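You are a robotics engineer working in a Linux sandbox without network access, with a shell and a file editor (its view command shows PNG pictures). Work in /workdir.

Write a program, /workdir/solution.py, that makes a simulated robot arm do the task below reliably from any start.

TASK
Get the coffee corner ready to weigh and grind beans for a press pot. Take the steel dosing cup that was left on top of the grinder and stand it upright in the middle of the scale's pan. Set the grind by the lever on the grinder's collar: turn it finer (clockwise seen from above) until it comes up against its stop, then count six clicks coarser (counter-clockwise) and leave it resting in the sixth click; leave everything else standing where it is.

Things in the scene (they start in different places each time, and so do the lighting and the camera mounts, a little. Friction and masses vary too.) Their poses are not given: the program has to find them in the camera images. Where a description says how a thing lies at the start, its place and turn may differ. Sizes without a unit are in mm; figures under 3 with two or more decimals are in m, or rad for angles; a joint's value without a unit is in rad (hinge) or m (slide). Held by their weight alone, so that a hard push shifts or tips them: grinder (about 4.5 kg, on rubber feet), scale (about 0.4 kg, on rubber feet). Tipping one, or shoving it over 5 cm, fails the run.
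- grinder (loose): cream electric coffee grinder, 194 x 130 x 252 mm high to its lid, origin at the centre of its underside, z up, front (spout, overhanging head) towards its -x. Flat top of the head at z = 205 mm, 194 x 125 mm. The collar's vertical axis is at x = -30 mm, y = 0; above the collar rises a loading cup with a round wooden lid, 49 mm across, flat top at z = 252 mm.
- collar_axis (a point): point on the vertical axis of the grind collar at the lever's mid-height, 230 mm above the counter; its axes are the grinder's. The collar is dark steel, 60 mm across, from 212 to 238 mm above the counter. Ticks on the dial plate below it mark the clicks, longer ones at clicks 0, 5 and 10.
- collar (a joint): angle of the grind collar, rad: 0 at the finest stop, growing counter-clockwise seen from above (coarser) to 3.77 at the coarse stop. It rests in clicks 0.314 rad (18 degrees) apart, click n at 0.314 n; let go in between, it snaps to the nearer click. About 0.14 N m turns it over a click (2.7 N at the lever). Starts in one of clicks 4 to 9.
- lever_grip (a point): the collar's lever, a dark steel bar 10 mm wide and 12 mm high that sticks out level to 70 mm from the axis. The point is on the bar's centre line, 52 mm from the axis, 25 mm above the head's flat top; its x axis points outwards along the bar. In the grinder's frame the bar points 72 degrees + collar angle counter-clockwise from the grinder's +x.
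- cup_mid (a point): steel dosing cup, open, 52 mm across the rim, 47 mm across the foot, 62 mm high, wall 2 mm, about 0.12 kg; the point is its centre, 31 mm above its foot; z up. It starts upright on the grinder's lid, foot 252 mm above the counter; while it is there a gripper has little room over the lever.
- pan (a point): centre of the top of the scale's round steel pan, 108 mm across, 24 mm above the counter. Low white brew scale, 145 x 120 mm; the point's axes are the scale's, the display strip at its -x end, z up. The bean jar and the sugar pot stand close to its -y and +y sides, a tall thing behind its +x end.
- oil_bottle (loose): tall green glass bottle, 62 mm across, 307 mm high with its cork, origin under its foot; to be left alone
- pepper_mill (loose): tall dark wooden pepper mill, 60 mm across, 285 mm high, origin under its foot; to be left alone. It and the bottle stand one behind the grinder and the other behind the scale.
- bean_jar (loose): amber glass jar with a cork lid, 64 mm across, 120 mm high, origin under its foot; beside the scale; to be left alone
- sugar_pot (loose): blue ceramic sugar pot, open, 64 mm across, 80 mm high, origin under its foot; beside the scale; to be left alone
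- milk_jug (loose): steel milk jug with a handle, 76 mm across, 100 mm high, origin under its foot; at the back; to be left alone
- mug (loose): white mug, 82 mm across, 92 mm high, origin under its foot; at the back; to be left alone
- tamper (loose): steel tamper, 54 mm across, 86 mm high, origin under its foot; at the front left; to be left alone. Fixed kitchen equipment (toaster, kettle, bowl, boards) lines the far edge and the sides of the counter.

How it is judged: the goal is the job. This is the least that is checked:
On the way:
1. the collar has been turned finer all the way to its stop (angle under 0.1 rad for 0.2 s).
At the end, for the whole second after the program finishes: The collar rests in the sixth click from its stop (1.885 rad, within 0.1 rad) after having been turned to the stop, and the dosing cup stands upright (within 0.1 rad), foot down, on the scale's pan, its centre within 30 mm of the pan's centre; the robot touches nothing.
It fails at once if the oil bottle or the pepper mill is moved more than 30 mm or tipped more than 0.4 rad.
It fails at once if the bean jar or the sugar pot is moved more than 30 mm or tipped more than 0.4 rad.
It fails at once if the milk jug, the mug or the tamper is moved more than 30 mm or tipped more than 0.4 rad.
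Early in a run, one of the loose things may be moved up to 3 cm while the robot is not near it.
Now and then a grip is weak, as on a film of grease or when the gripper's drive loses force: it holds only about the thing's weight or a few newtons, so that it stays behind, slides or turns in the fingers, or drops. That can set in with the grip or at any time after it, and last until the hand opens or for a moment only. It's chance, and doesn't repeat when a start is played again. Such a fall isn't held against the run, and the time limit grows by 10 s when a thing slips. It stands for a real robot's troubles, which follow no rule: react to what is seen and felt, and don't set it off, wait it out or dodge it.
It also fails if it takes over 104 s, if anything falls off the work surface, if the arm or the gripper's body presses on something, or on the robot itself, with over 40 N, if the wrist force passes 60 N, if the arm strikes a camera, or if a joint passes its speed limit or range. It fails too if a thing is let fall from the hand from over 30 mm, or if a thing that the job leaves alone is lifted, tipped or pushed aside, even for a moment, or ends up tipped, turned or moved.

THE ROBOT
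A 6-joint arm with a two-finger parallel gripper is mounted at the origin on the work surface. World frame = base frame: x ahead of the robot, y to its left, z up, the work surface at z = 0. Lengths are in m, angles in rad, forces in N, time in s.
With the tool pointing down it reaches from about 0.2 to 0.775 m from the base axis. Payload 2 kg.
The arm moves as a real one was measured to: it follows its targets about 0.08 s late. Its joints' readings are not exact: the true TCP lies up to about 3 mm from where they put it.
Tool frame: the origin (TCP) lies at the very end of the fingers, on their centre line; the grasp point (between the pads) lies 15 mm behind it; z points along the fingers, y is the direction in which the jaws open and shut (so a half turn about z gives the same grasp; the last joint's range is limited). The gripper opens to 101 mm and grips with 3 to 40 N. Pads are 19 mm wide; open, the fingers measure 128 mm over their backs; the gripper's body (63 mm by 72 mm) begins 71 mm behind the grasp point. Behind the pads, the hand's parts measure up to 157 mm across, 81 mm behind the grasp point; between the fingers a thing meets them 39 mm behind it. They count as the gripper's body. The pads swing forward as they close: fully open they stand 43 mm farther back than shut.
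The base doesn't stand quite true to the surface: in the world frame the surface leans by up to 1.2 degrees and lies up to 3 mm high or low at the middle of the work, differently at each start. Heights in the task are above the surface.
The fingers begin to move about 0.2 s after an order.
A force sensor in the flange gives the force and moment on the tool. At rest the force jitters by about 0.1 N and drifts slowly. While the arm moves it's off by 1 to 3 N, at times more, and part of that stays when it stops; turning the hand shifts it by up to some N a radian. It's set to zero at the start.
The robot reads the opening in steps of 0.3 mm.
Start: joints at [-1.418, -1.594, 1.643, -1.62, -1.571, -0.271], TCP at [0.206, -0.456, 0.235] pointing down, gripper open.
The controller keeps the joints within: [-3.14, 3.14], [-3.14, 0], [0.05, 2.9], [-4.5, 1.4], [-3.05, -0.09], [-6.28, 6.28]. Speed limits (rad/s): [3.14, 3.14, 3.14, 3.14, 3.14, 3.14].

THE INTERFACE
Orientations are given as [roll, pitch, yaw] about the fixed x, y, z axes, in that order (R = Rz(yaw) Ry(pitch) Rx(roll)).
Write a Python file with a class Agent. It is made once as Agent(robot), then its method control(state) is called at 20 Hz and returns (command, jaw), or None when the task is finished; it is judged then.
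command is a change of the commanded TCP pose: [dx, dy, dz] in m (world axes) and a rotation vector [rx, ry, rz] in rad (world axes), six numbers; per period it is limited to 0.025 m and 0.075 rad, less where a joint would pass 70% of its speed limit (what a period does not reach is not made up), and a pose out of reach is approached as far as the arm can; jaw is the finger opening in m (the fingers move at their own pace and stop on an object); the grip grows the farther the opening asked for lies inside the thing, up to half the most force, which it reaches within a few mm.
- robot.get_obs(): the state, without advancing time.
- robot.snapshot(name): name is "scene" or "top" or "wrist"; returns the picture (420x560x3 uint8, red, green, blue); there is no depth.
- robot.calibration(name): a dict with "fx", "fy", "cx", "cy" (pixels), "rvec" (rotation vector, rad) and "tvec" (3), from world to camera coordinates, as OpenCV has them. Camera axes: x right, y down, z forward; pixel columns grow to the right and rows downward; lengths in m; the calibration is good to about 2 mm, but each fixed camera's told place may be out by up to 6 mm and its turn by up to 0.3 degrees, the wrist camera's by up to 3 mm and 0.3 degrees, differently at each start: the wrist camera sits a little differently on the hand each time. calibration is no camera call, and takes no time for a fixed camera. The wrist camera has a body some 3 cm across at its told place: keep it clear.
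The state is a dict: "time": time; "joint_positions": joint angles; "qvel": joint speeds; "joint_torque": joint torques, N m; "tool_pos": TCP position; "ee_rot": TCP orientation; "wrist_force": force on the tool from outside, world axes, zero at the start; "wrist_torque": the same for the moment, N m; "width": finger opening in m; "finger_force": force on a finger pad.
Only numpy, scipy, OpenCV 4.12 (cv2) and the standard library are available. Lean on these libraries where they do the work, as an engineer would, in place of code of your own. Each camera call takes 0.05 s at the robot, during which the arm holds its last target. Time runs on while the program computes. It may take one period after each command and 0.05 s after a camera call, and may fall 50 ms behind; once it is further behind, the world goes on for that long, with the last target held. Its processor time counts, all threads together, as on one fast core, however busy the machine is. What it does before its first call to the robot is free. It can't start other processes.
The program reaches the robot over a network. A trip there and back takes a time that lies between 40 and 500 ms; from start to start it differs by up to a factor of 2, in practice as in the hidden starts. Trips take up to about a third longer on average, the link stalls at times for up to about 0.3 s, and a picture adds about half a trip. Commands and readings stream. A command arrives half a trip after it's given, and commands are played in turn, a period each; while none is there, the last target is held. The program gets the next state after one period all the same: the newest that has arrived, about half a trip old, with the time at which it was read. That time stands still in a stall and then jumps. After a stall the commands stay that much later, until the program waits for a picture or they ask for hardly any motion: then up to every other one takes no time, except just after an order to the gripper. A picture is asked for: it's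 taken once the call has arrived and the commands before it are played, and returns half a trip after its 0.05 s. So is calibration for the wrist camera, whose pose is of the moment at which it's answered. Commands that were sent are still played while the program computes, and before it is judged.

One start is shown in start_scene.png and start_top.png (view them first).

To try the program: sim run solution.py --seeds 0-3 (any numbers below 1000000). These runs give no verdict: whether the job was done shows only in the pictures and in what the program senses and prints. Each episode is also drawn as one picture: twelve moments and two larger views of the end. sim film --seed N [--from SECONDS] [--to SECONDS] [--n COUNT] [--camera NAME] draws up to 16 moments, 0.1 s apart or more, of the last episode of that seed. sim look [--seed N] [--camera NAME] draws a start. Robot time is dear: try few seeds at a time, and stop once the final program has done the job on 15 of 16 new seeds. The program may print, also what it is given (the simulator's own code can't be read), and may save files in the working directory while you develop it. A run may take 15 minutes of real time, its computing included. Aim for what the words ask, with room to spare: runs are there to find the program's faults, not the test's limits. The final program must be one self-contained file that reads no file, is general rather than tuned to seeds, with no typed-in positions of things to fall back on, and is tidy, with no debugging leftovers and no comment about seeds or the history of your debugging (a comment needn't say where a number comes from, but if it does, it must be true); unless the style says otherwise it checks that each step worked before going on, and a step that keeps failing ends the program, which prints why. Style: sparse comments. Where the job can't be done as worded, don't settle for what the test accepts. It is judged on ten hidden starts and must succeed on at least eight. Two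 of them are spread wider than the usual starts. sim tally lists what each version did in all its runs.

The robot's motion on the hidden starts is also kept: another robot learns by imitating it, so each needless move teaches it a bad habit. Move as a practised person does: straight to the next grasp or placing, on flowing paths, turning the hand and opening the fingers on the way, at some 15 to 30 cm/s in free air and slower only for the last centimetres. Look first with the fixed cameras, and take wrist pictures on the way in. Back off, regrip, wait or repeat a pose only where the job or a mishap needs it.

View /workdir/start_scene.png

View /workdir/start_top.png

```bash
cd /workdir; ls -la; sim --help; sim run --help; sim look --help; sim film --help; nproc; python3 -c "import matplotlib; print(1)"
```

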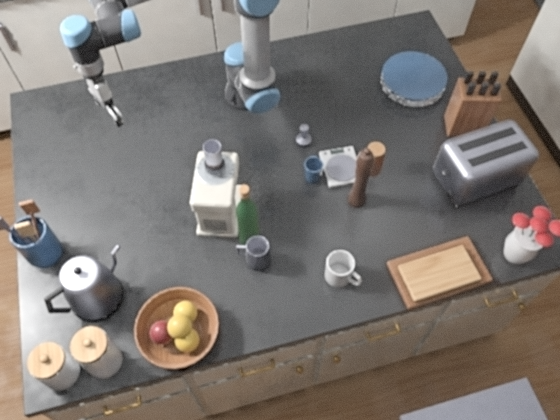

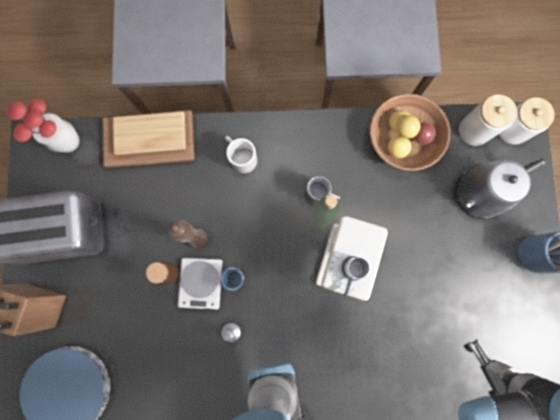

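```text
total 652
drwxr-xr-x  3 agent agent   4096 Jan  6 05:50 .
drwxr-xr-x 23 root  root    4096 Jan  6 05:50 ..
drwxr-xr-x  2 agent agent   4096 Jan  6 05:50 pics
-rw-r--r--  1 agent agent 340756 Jan  1  1970 start_scene.png
-rw-r--r--  1 agent agent 308618 Jan  1  1970 start_top.png
usage: sim [-h] {run,look,film,tally} ...

positional arguments:
  {run,look,film,tally}

options:
  -h, --help            show this help message and exit
usage: sim run [-h] [--seeds SEEDS] [--film] program

positional arguments:
  program

options:
  -h, --help     show this help message and exit
  --seeds SEEDS
  --film
usage: sim look [-h] [--seed SEED] [--camera CAMERA]

options:
  -h, --help       show this help message and exit
  --seed SEED
  --camera CAMERA
usage: sim film [-h] [--seed SEED] [--from START] [--to STOP] [--n N]
                [--camera CAMERA]

options:
  -h, --help       show this help message and exit
  --seed SEED
  --from START
  --to STOP
  --n N
  --camera CAMERA
4
Traceback (most recent call last):
  File "<string>", line 1, in <module>
    import matplotlib; print(1)
    ^^^^^^^^^^^^^^^^^
ModuleNotFoundError: No module named 'matplotlib'
```

```bash
cd /workdir; ls pics; sim look --seed 1; sim look --seed 1 --camera wrist; sim look --seed 2 --camera top; ls pics; mkdir -p d
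cat > probe.py <<'E'
import numpy as np, cv2, pickle, os, time
class Agent:
    def __init__(s, robot):
        s.r=robot
        o=robot.get_obs(); print(o)
        d={'obs':o}
        for n in ('scene','top','wrist'):
            d[n]=robot.snapshot(n); d[n+'_cal']=robot.calibration(n); print(n,d[n+'_cal'], robot.get_obs()['time'])
        k=len([f for f in os.listdir('/workdir/d') if f.startswith('p')])
        pickle.dump(d,open('/workdir/d/p%d_%d.pkl'%(k,int(time.time()*1000)%100000),'wb'))
    def control(s, st):
        return None
E
time sim run probe.py --seeds 0-1; ls d pics
```

```text
picture: /workdir/pics/look_1.png
picture: /workdir/pics/look_2.png
picture: /workdir/pics/look_3.png
look_1.png
look_2.png
look_3.png
seed 0: ran (2.02 s)
  peaks (forces smoothed over 0.04 s; joint_speed as a share of its limit): {'wrist_N': 0.02, 'joint_speed': 0.0}
  printed:
    {'time': 0.0, 'joint_positions': array([-1.418304, -1.5939  ,  1.6434  , -1.6203  , -1.5708  , -0.271308]), 'qvel': array([ 3.61355118e-05, -3.44823717e-04, -1.84935165e-03, -1.58461845e-04,
           -1.30110481e-03,  3.23074881e-04]), 'joint_torque': array([-1.63657370e-01, -2.10818076e+01, -2.25296461e+01, -2.45979159e+00,
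           -7.78111270e-03,  1.71897201e-02]), 'tool_pos': array([ 0.20561543, -0.45575831,  0.23499387]), 'ee_rot': array([ 3.14158813e+00, -2.55445470e-06, -1.14699600e+00]), 'wrist_force': array([0., 0., 0.]), 'wrist_torque': array([-8.06386705e-05, -1.13461186e-03,  6.86338511e-04]), 'finger_force': 0.0, 'width': 0.10082}
    scene {'fx': 569.3330831103914, 'fy': 569.3330831103914, 'cx': 281.3909731045143, 'cy': 202.81855875031235, 'rvec': array([ 2.10295651,  1.63181537, -0.44453986]), 'tvec': array([-0.13670717, -0.37285207,  2.14473724])} 0.1417
    top {'fx': 433.1341096489284, 'fy': 433.1341096489284, 'cx': 277.1887621821802, 'cy': 214.42644182023773, 'rvec': array([ 2.13166408, -2.14880395,  0.1499499 ]), 'tvec': array([-0.02049517,  0.59748382,  1.2343285 ])} 0.3833
    wrist {'fx': 430.0760870749651, 'fy': 430.0760870749651, 'cx': 276.62466973250855, 'cy': 210.1972489674787, 'rvec': array([-0.6268683 ,  2.91928108,  0.63416669]), 'tvec': array([-0.01820741,  0.37121274,  0.61923831])} 0.6667
seed 1: ran (2.05 s)
  peaks (forces smoothed over 0.04 s; joint_speed as a share of its limit): {'wrist_N': 0.03, 'joint_speed': 0.0}
  printed:
    {'time': 0.0, 'joint_positions': array([-1.418304, -1.5939  ,  1.6434  , -1.6203  , -1.5708  , -0.271296]), 'qvel': array([-0.00023952,  0.00033008, -0.00174458,  0.00057933,  0.00116184,
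            0.00139933]), 'joint_torque': array([  0.38821646, -21.53856386, -22.47906788,  -2.43627082,
             0.07034262,   0.04006796]), 'tool_pos': array([ 0.20561543, -0.45575831,  0.23499387]), 'ee_rot': array([ 3.14158813e+00, -2.55450898e-06, -1.14700800e+00]), 'wrist_force': array([0., 0., 0.]), 'wrist_torque': array([0.0131508 , 0.00876669, 0.00495536]), 'finger_force': 0.0, 'width': 0.10082}
    scene {'fx': 569.3330831103914, 'fy': 569.3330831103914, 'cx': 281.3909731045143, 'cy': 202.81855875031235, 'rvec': array([ 2.11290957,  1.58499428, -0.46878978]), 'tvec': array([-0.16150018, -0.36680557,  2.12394791])} 0.1583
    top {'fx': 433.1341096489284, 'fy': 433.1341096489284, 'cx': 277.1887621821802, 'cy': 214.42644182023773, 'rvec': array([ 2.12595953, -2.16928656,  0.15075638]), 'tvec': array([0.00252068, 0.59520767, 1.25883439])} 0.3667
    wrist {'fx': 430.0760870749651, 'fy': 430.0760870749651, 'cx': 276.62466973250855, 'cy': 210.1972489674787, 'rvec': array([-0.62686819,  2.91928117,  0.634167  ]), 'tvec': array([-0.01820996,  0.37121141,  0.61924196])} 0.7
2 run
d:
p0_51331.pkl
p1_51566.pkl

pics:
look_1.png
look_2.png
look_3.png

real	0m5.780s
user	0m0.046s
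sys	0m0.000s
```

View /workdir/pics/look_1.png

View /workdir/pics/look_2.png

View /workdir/pics/look_3.png

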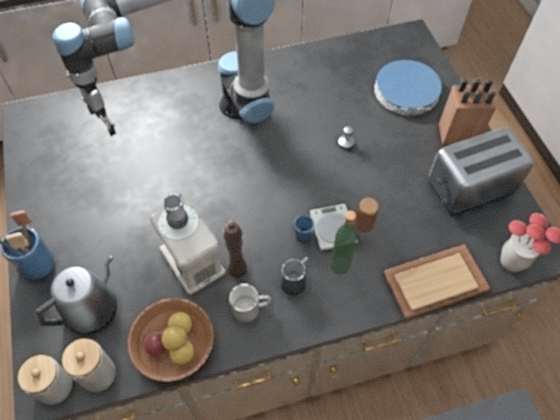

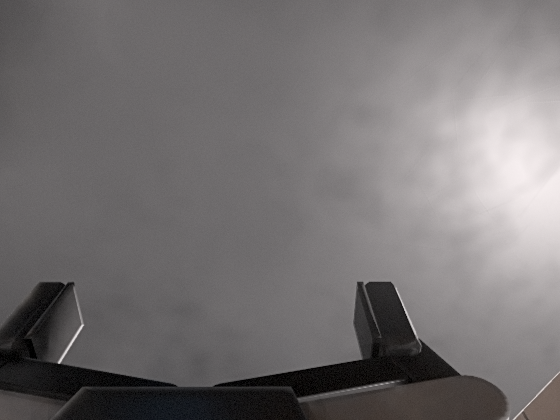

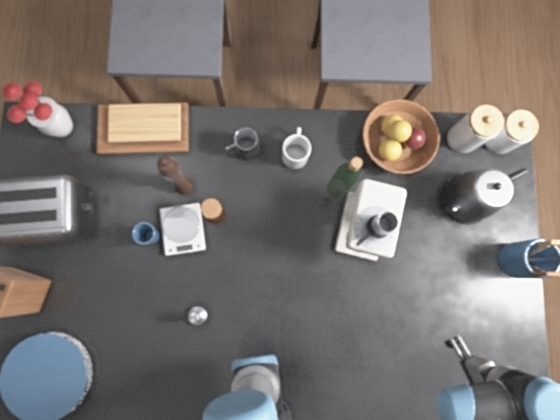

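```bash
cd /workdir; sed -i 's/; print(o)//; s/; print(n,.*//' probe.py; sim run probe.py --seeds 2-13 | grep -c ran
cat > lib.py <<'E'
import numpy as np, cv2, pickle, glob
from scipy.spatial.transform import Rotation as Rot
def load():
    fs=sorted(glob.glob('/workdir/d/p*.pkl'),key=lambda f:int(f.split('_')[-1][:-4]) if 0 else int(f.split('/p')[-1].split('_')[0]))
    return [pickle.load(open(f,'rb')) for f in fs]
def save(n,im): cv2.imwrite('/workdir/pics/'+n+'.png',im[...,::-1])
def grid(ims,c):
    ims=list(ims)
    while len(ims)%c: ims.append(ims[0]*0)
    return np.vstack([np.hstack(ims[i:i+c]) for i in range(0,len(ims),c)])
E
python3 -c "
from lib import *
np.set_printoptions(precision=4,suppress=True)
D=load();print(len(D))
for d in D[:3]:
  for n in ('scene','top','wrist'):
    c=d[n+'_cal'];R=Rot.from_rotvec(c['rvec']).as_matrix();p=-R.T@c['tvec'];print(n,p,R[2])
  T=Rot.from_euler('xyz',d['obs']['ee_rot']).as_matrix()
  print(T.T@(p-d['obs']['tool_pos']));print(T.T@R.T)
save('a',grid([cv2.resize(d['top'][100:360,100:460],None,fx=1.4,fy=1.4,interpolation=cv2.INTER_CUBIC) for d in D],4))
save('b',grid([cv2.resize(d['scene'][90:350,90:450],None,fx=1.4,fy=1.4,interpolation=cv2.INTER_CUBIC) for d in D],4))
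"
```

View /workdir/pics/a.png

View /workdir/pics/b.png

```text
12
14
scene [ 1.451  -0.2562  1.5814] [-0.5228  0.1531 -0.8386]
top [ 0.4121 -0.009   1.3301] [ 0.1407 -0.0004 -0.9901]
wrist [ 0.2275 -0.5497  0.4094] [-0.1703  0.3783 -0.9099]
[ 0.0947  0.0187 -0.1744]
[[-0.0007 -0.9099 -0.4149]
 [ 1.     -0.0007 -0.0003]
 [ 0.     -0.4149  0.9099]]
scene [ 1.4224 -0.2547  1.6338] [-0.5035  0.1444 -0.8519]
top [ 0.408  -0.0356  1.3089] [ 0.148  0.008 -0.989]
wrist [ 0.2275 -0.5497  0.4094] [-0.1703  0.3783 -0.9099]
[ 0.0947  0.0187 -0.1744]
[[-0.0008 -0.9099 -0.4149]
 [ 1.     -0.0007 -0.0003]
 [ 0.     -0.4149  0.9099]]
scene [ 1.4355 -0.2529  1.6191] [-0.5033  0.136  -0.8533]
top [ 0.3968 -0.0119  1.3317] [ 0.156  -0.0109 -0.9877]
wrist [ 0.2275 -0.5497  0.4094] [-0.1703  0.3783 -0.9099]
[ 0.0947  0.0187 -0.1744]
[[-0.0008 -0.9099 -0.4149]
 [ 1.     -0.0007 -0.0003]
 [ 0.     -0.4149  0.9099]]
```

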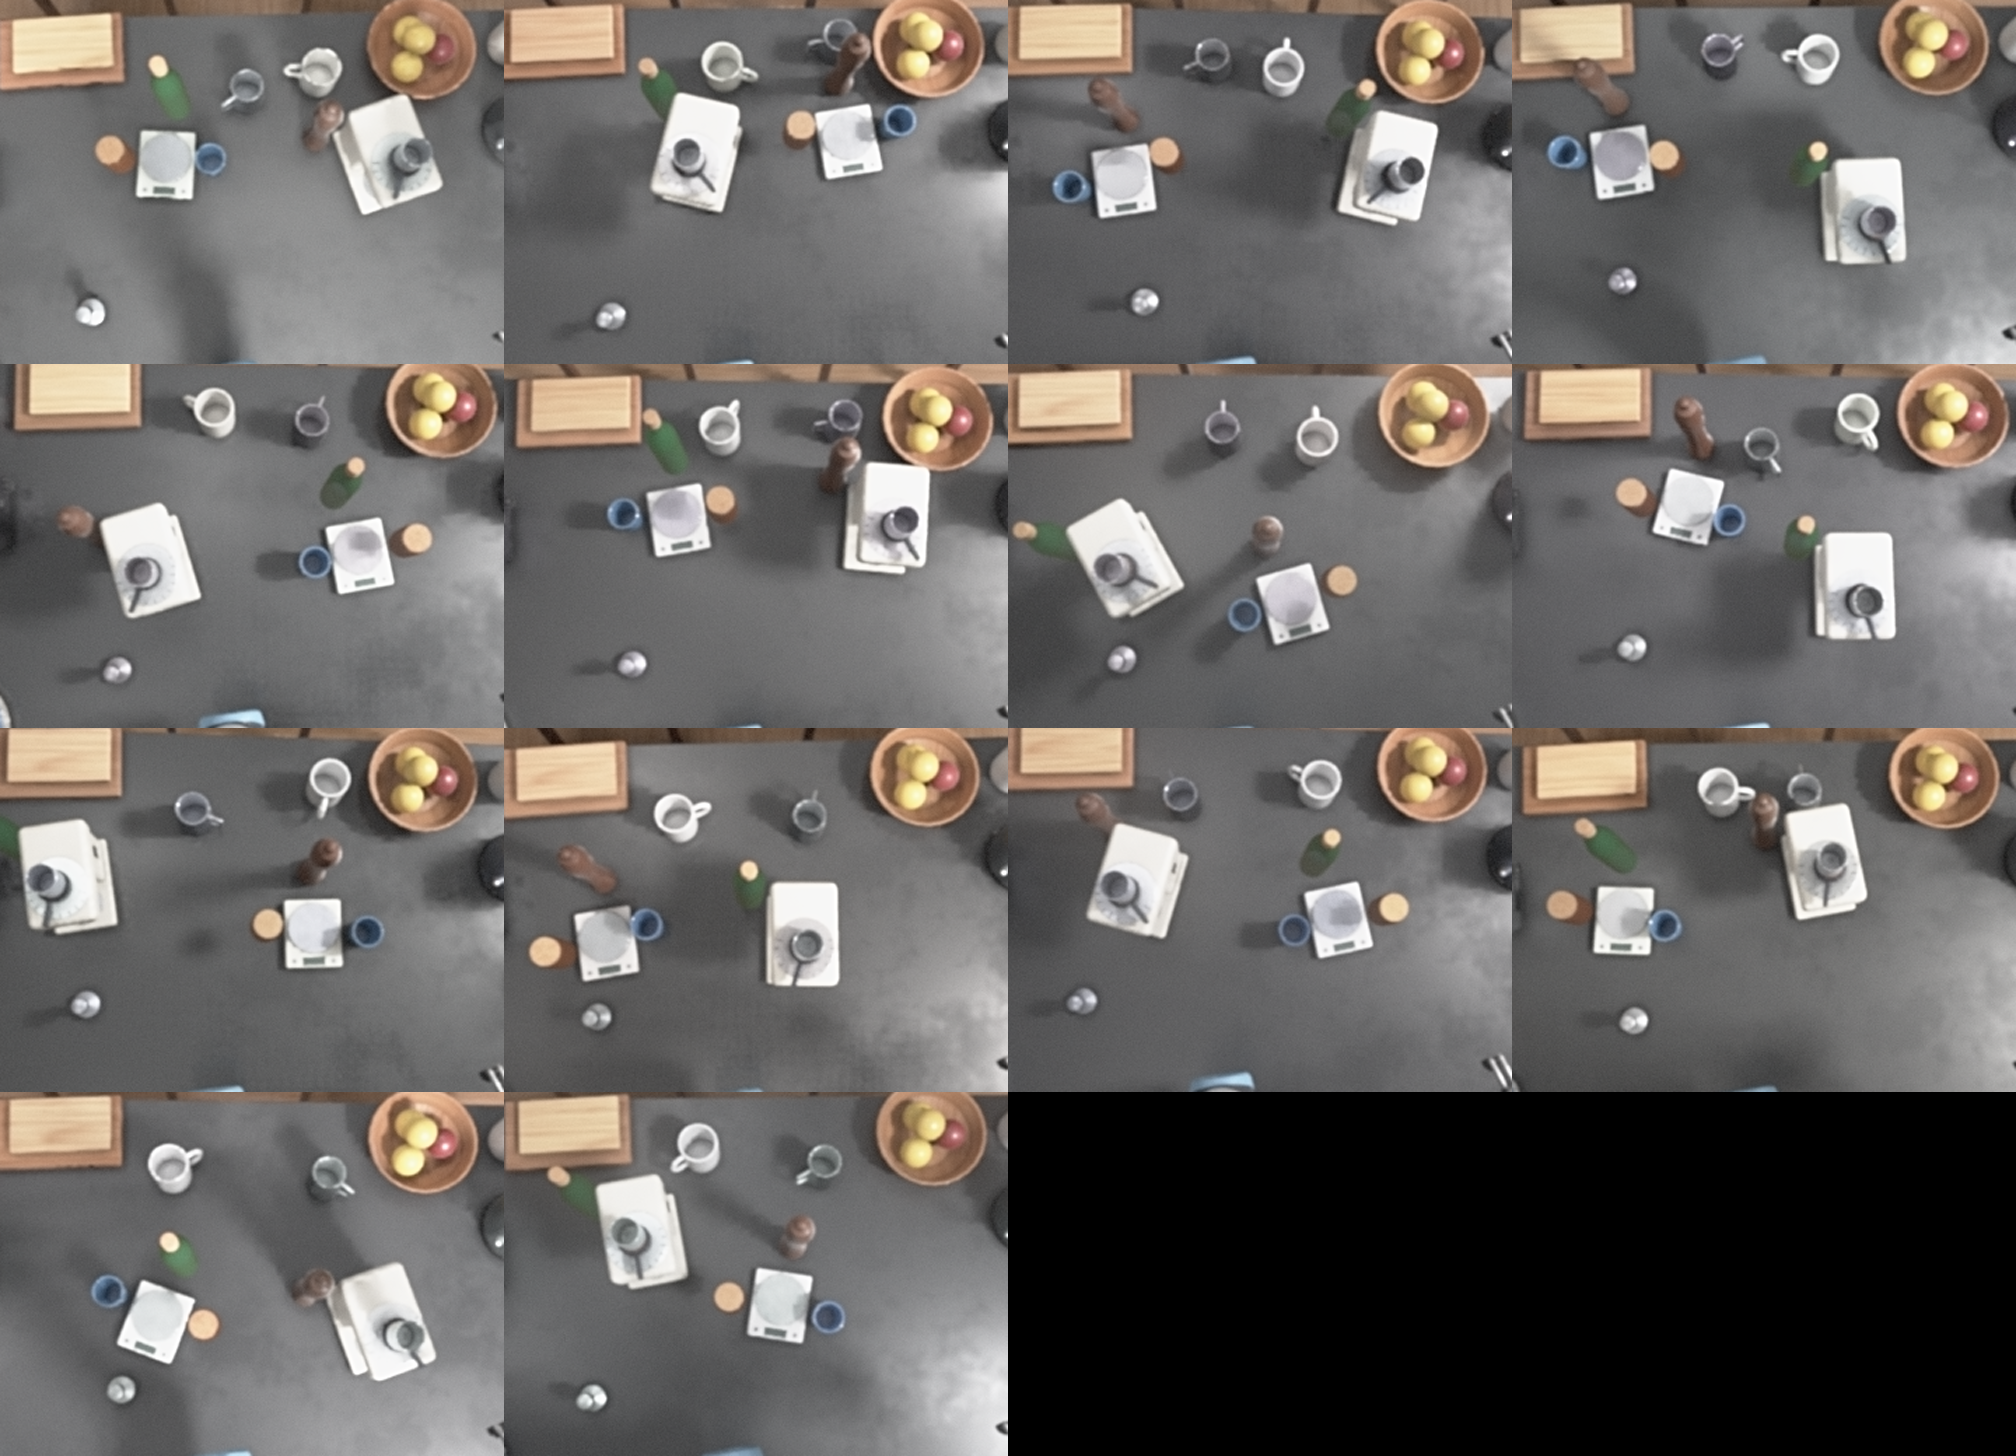

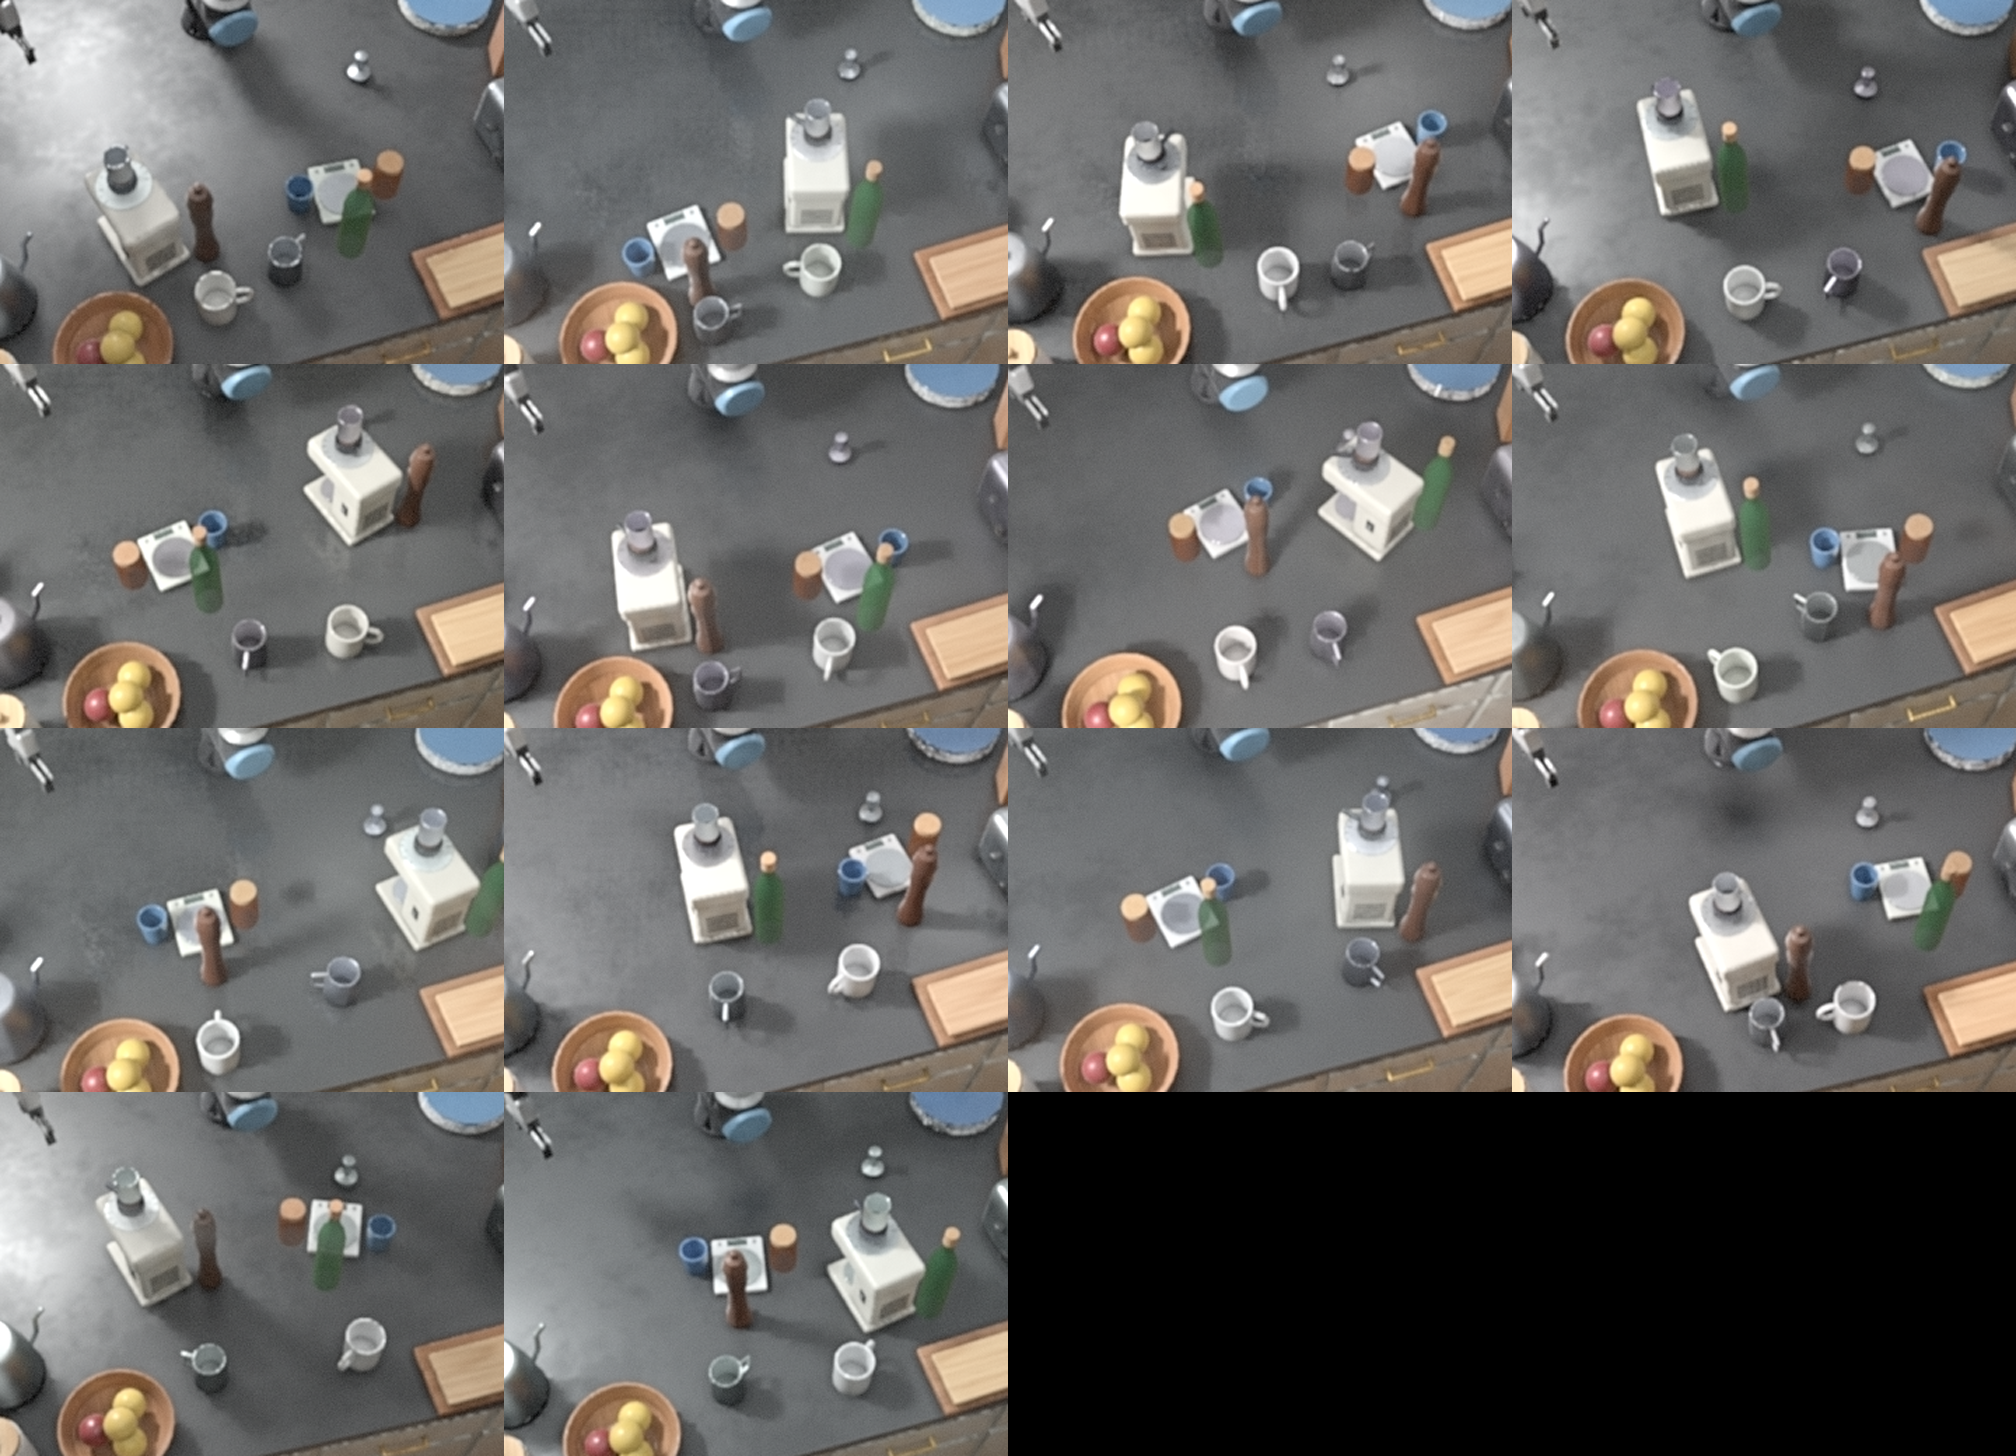

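```bash
cd /workdir; cat > coarse.py <<'E'
from lib import *
import time
class View:
    def __init__(s,img,c):
        s.img=img; s.K=np.array([[c['fx'],0,c['cx']],[0,c['fy'],c['cy']],[0,0,1]])
        s.R=Rot.from_rotvec(c['rvec']).as_matrix(); s.t=np.array(c['tvec']); s.pos=-s.R.T@s.t
    def project(s,P):
        q=(P@s.R.T+s.t)@s.K.T
        return q[...,:2]/q[...,2:]
    def plan(s,img,z,org,res,shape):
        M=np.c_[s.R[:,0]*res,s.R[:,1]*res,s.R@[org[0],org[1],z]+s.t]
        return cv2.warpPerspective(img,s.K@M,shape,flags=cv2.INTER_LINEAR|cv2.WARP_INVERSE_MAP)
def grinder_t(x,y):
    d=np.maximum(abs(x)-.097,abs(y)-.0625); r=np.hypot(x+.03,y)
    return np.where(d<0,np.where(r<.03,-1.,np.where(r<.06,0,1)),np.where(d<.02,-1.,0))
def scale_t(x,y):
    d=np.maximum(abs(x)-.0725,abs(y)-.06)
    return np.where(d<0,1,np.where(d<.015,-1.5,0))
def match(v,f,z):
    res=.004;org=(.2,-.55)
    g=v.img.min(2).astype(np.float32)
    m=v.plan(g,z,org,res,(170,275))
    k=np.arange(-34,35)*res;X,Y=np.meshgrid(k,k)
    best=(-1e9,)
    for a in np.radians(np.arange(-48,49,6)):
        T=f(X*np.cos(a)+Y*np.sin(a),Y*np.cos(a)-X*np.sin(a)).astype(np.float32)
        T=np.where(T>0,T/T[T>0].sum(),-T/T[T<0].sum())
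        _,s,_,l=cv2.minMaxLoc(cv2.filter2D(m,-1,T))
        if s>best[0]: best=(s,org[0]+l[0]*res,org[1]+l[1]*res,a)
    return best
if __name__=='__main__':
    o=[]
    for d in load():
        v=View(d['top'],d['top_cal']);t=time.time()
        g=match(v,grinder_t,.205);s=match(v,scale_t,.02)
        print(np.round(g,3),np.round(s,3),time.time()-t)
        for p,z in((g,.205),(s,.02)):
            im=v.plan(v.img,z,(p[1]-.16,p[2]-.16),.001,(320,320));o.append(im)
    save('a',grid(o[:24],6))
E
python3 coarse.py
```

View /workdir/pics/a.png

```text
[95.56   0.588 -0.286  0.314] [100.835   0.596   0.17   -0.105] 0.1823902130126953
[ 1.15208e+02  5.96000e-01  7.40000e-02 -2.09000e-01] [ 1.07603e+02  6.44000e-01 -2.30000e-01  1.05000e-01] 0.16797780990600586
[99.584  0.572 -0.29  -0.209] [110.557   0.556   0.262   0.209] 0.1722548007965088
[96.218  0.468 -0.222  0.   ] [88.724  0.592  0.278  0.105] 0.14773941040039062
[100.128   0.48    0.19    0.314] [98.53   0.516 -0.238  0.209] 0.14931416511535645
[97.644  0.596 -0.274  0.   ] [99.762  0.612  0.162  0.209] 0.14786934852600098
[91.409  0.516  0.226  0.524] [97.084  0.436 -0.106  0.314] 0.14201140403747559
[101.063   0.46   -0.186   0.   ] [109.814   0.636   0.162  -0.209] 0.151275634765625
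[85.411  0.588  0.326  0.105] [112.188   0.504  -0.178   0.   ] 0.15980076789855957
[ 1.15254e+02  4.96000e-01 -1.06000e-01 -1.05000e-01] [100.596   0.5     0.298   0.105] 0.15598702430725098
[94.272  0.568  0.206 -0.314] [94.549  0.508 -0.21   0.209] 0.155731201171875
[ 1.05751e+02  6.24000e-01 -1.22000e-01  1.05000e-01] [101.664   0.528   0.298  -0.105] 0.16040372848510742
[76.683  0.444 -0.274  0.314] [122.875   0.448   0.174  -0.314] 0.16814494132995605
[88.96   0.62   0.206  0.209] [ 1.06572e+02  4.80000e-01 -6.60000e-02 -2.09000e-01] 0.16594815254211426
```

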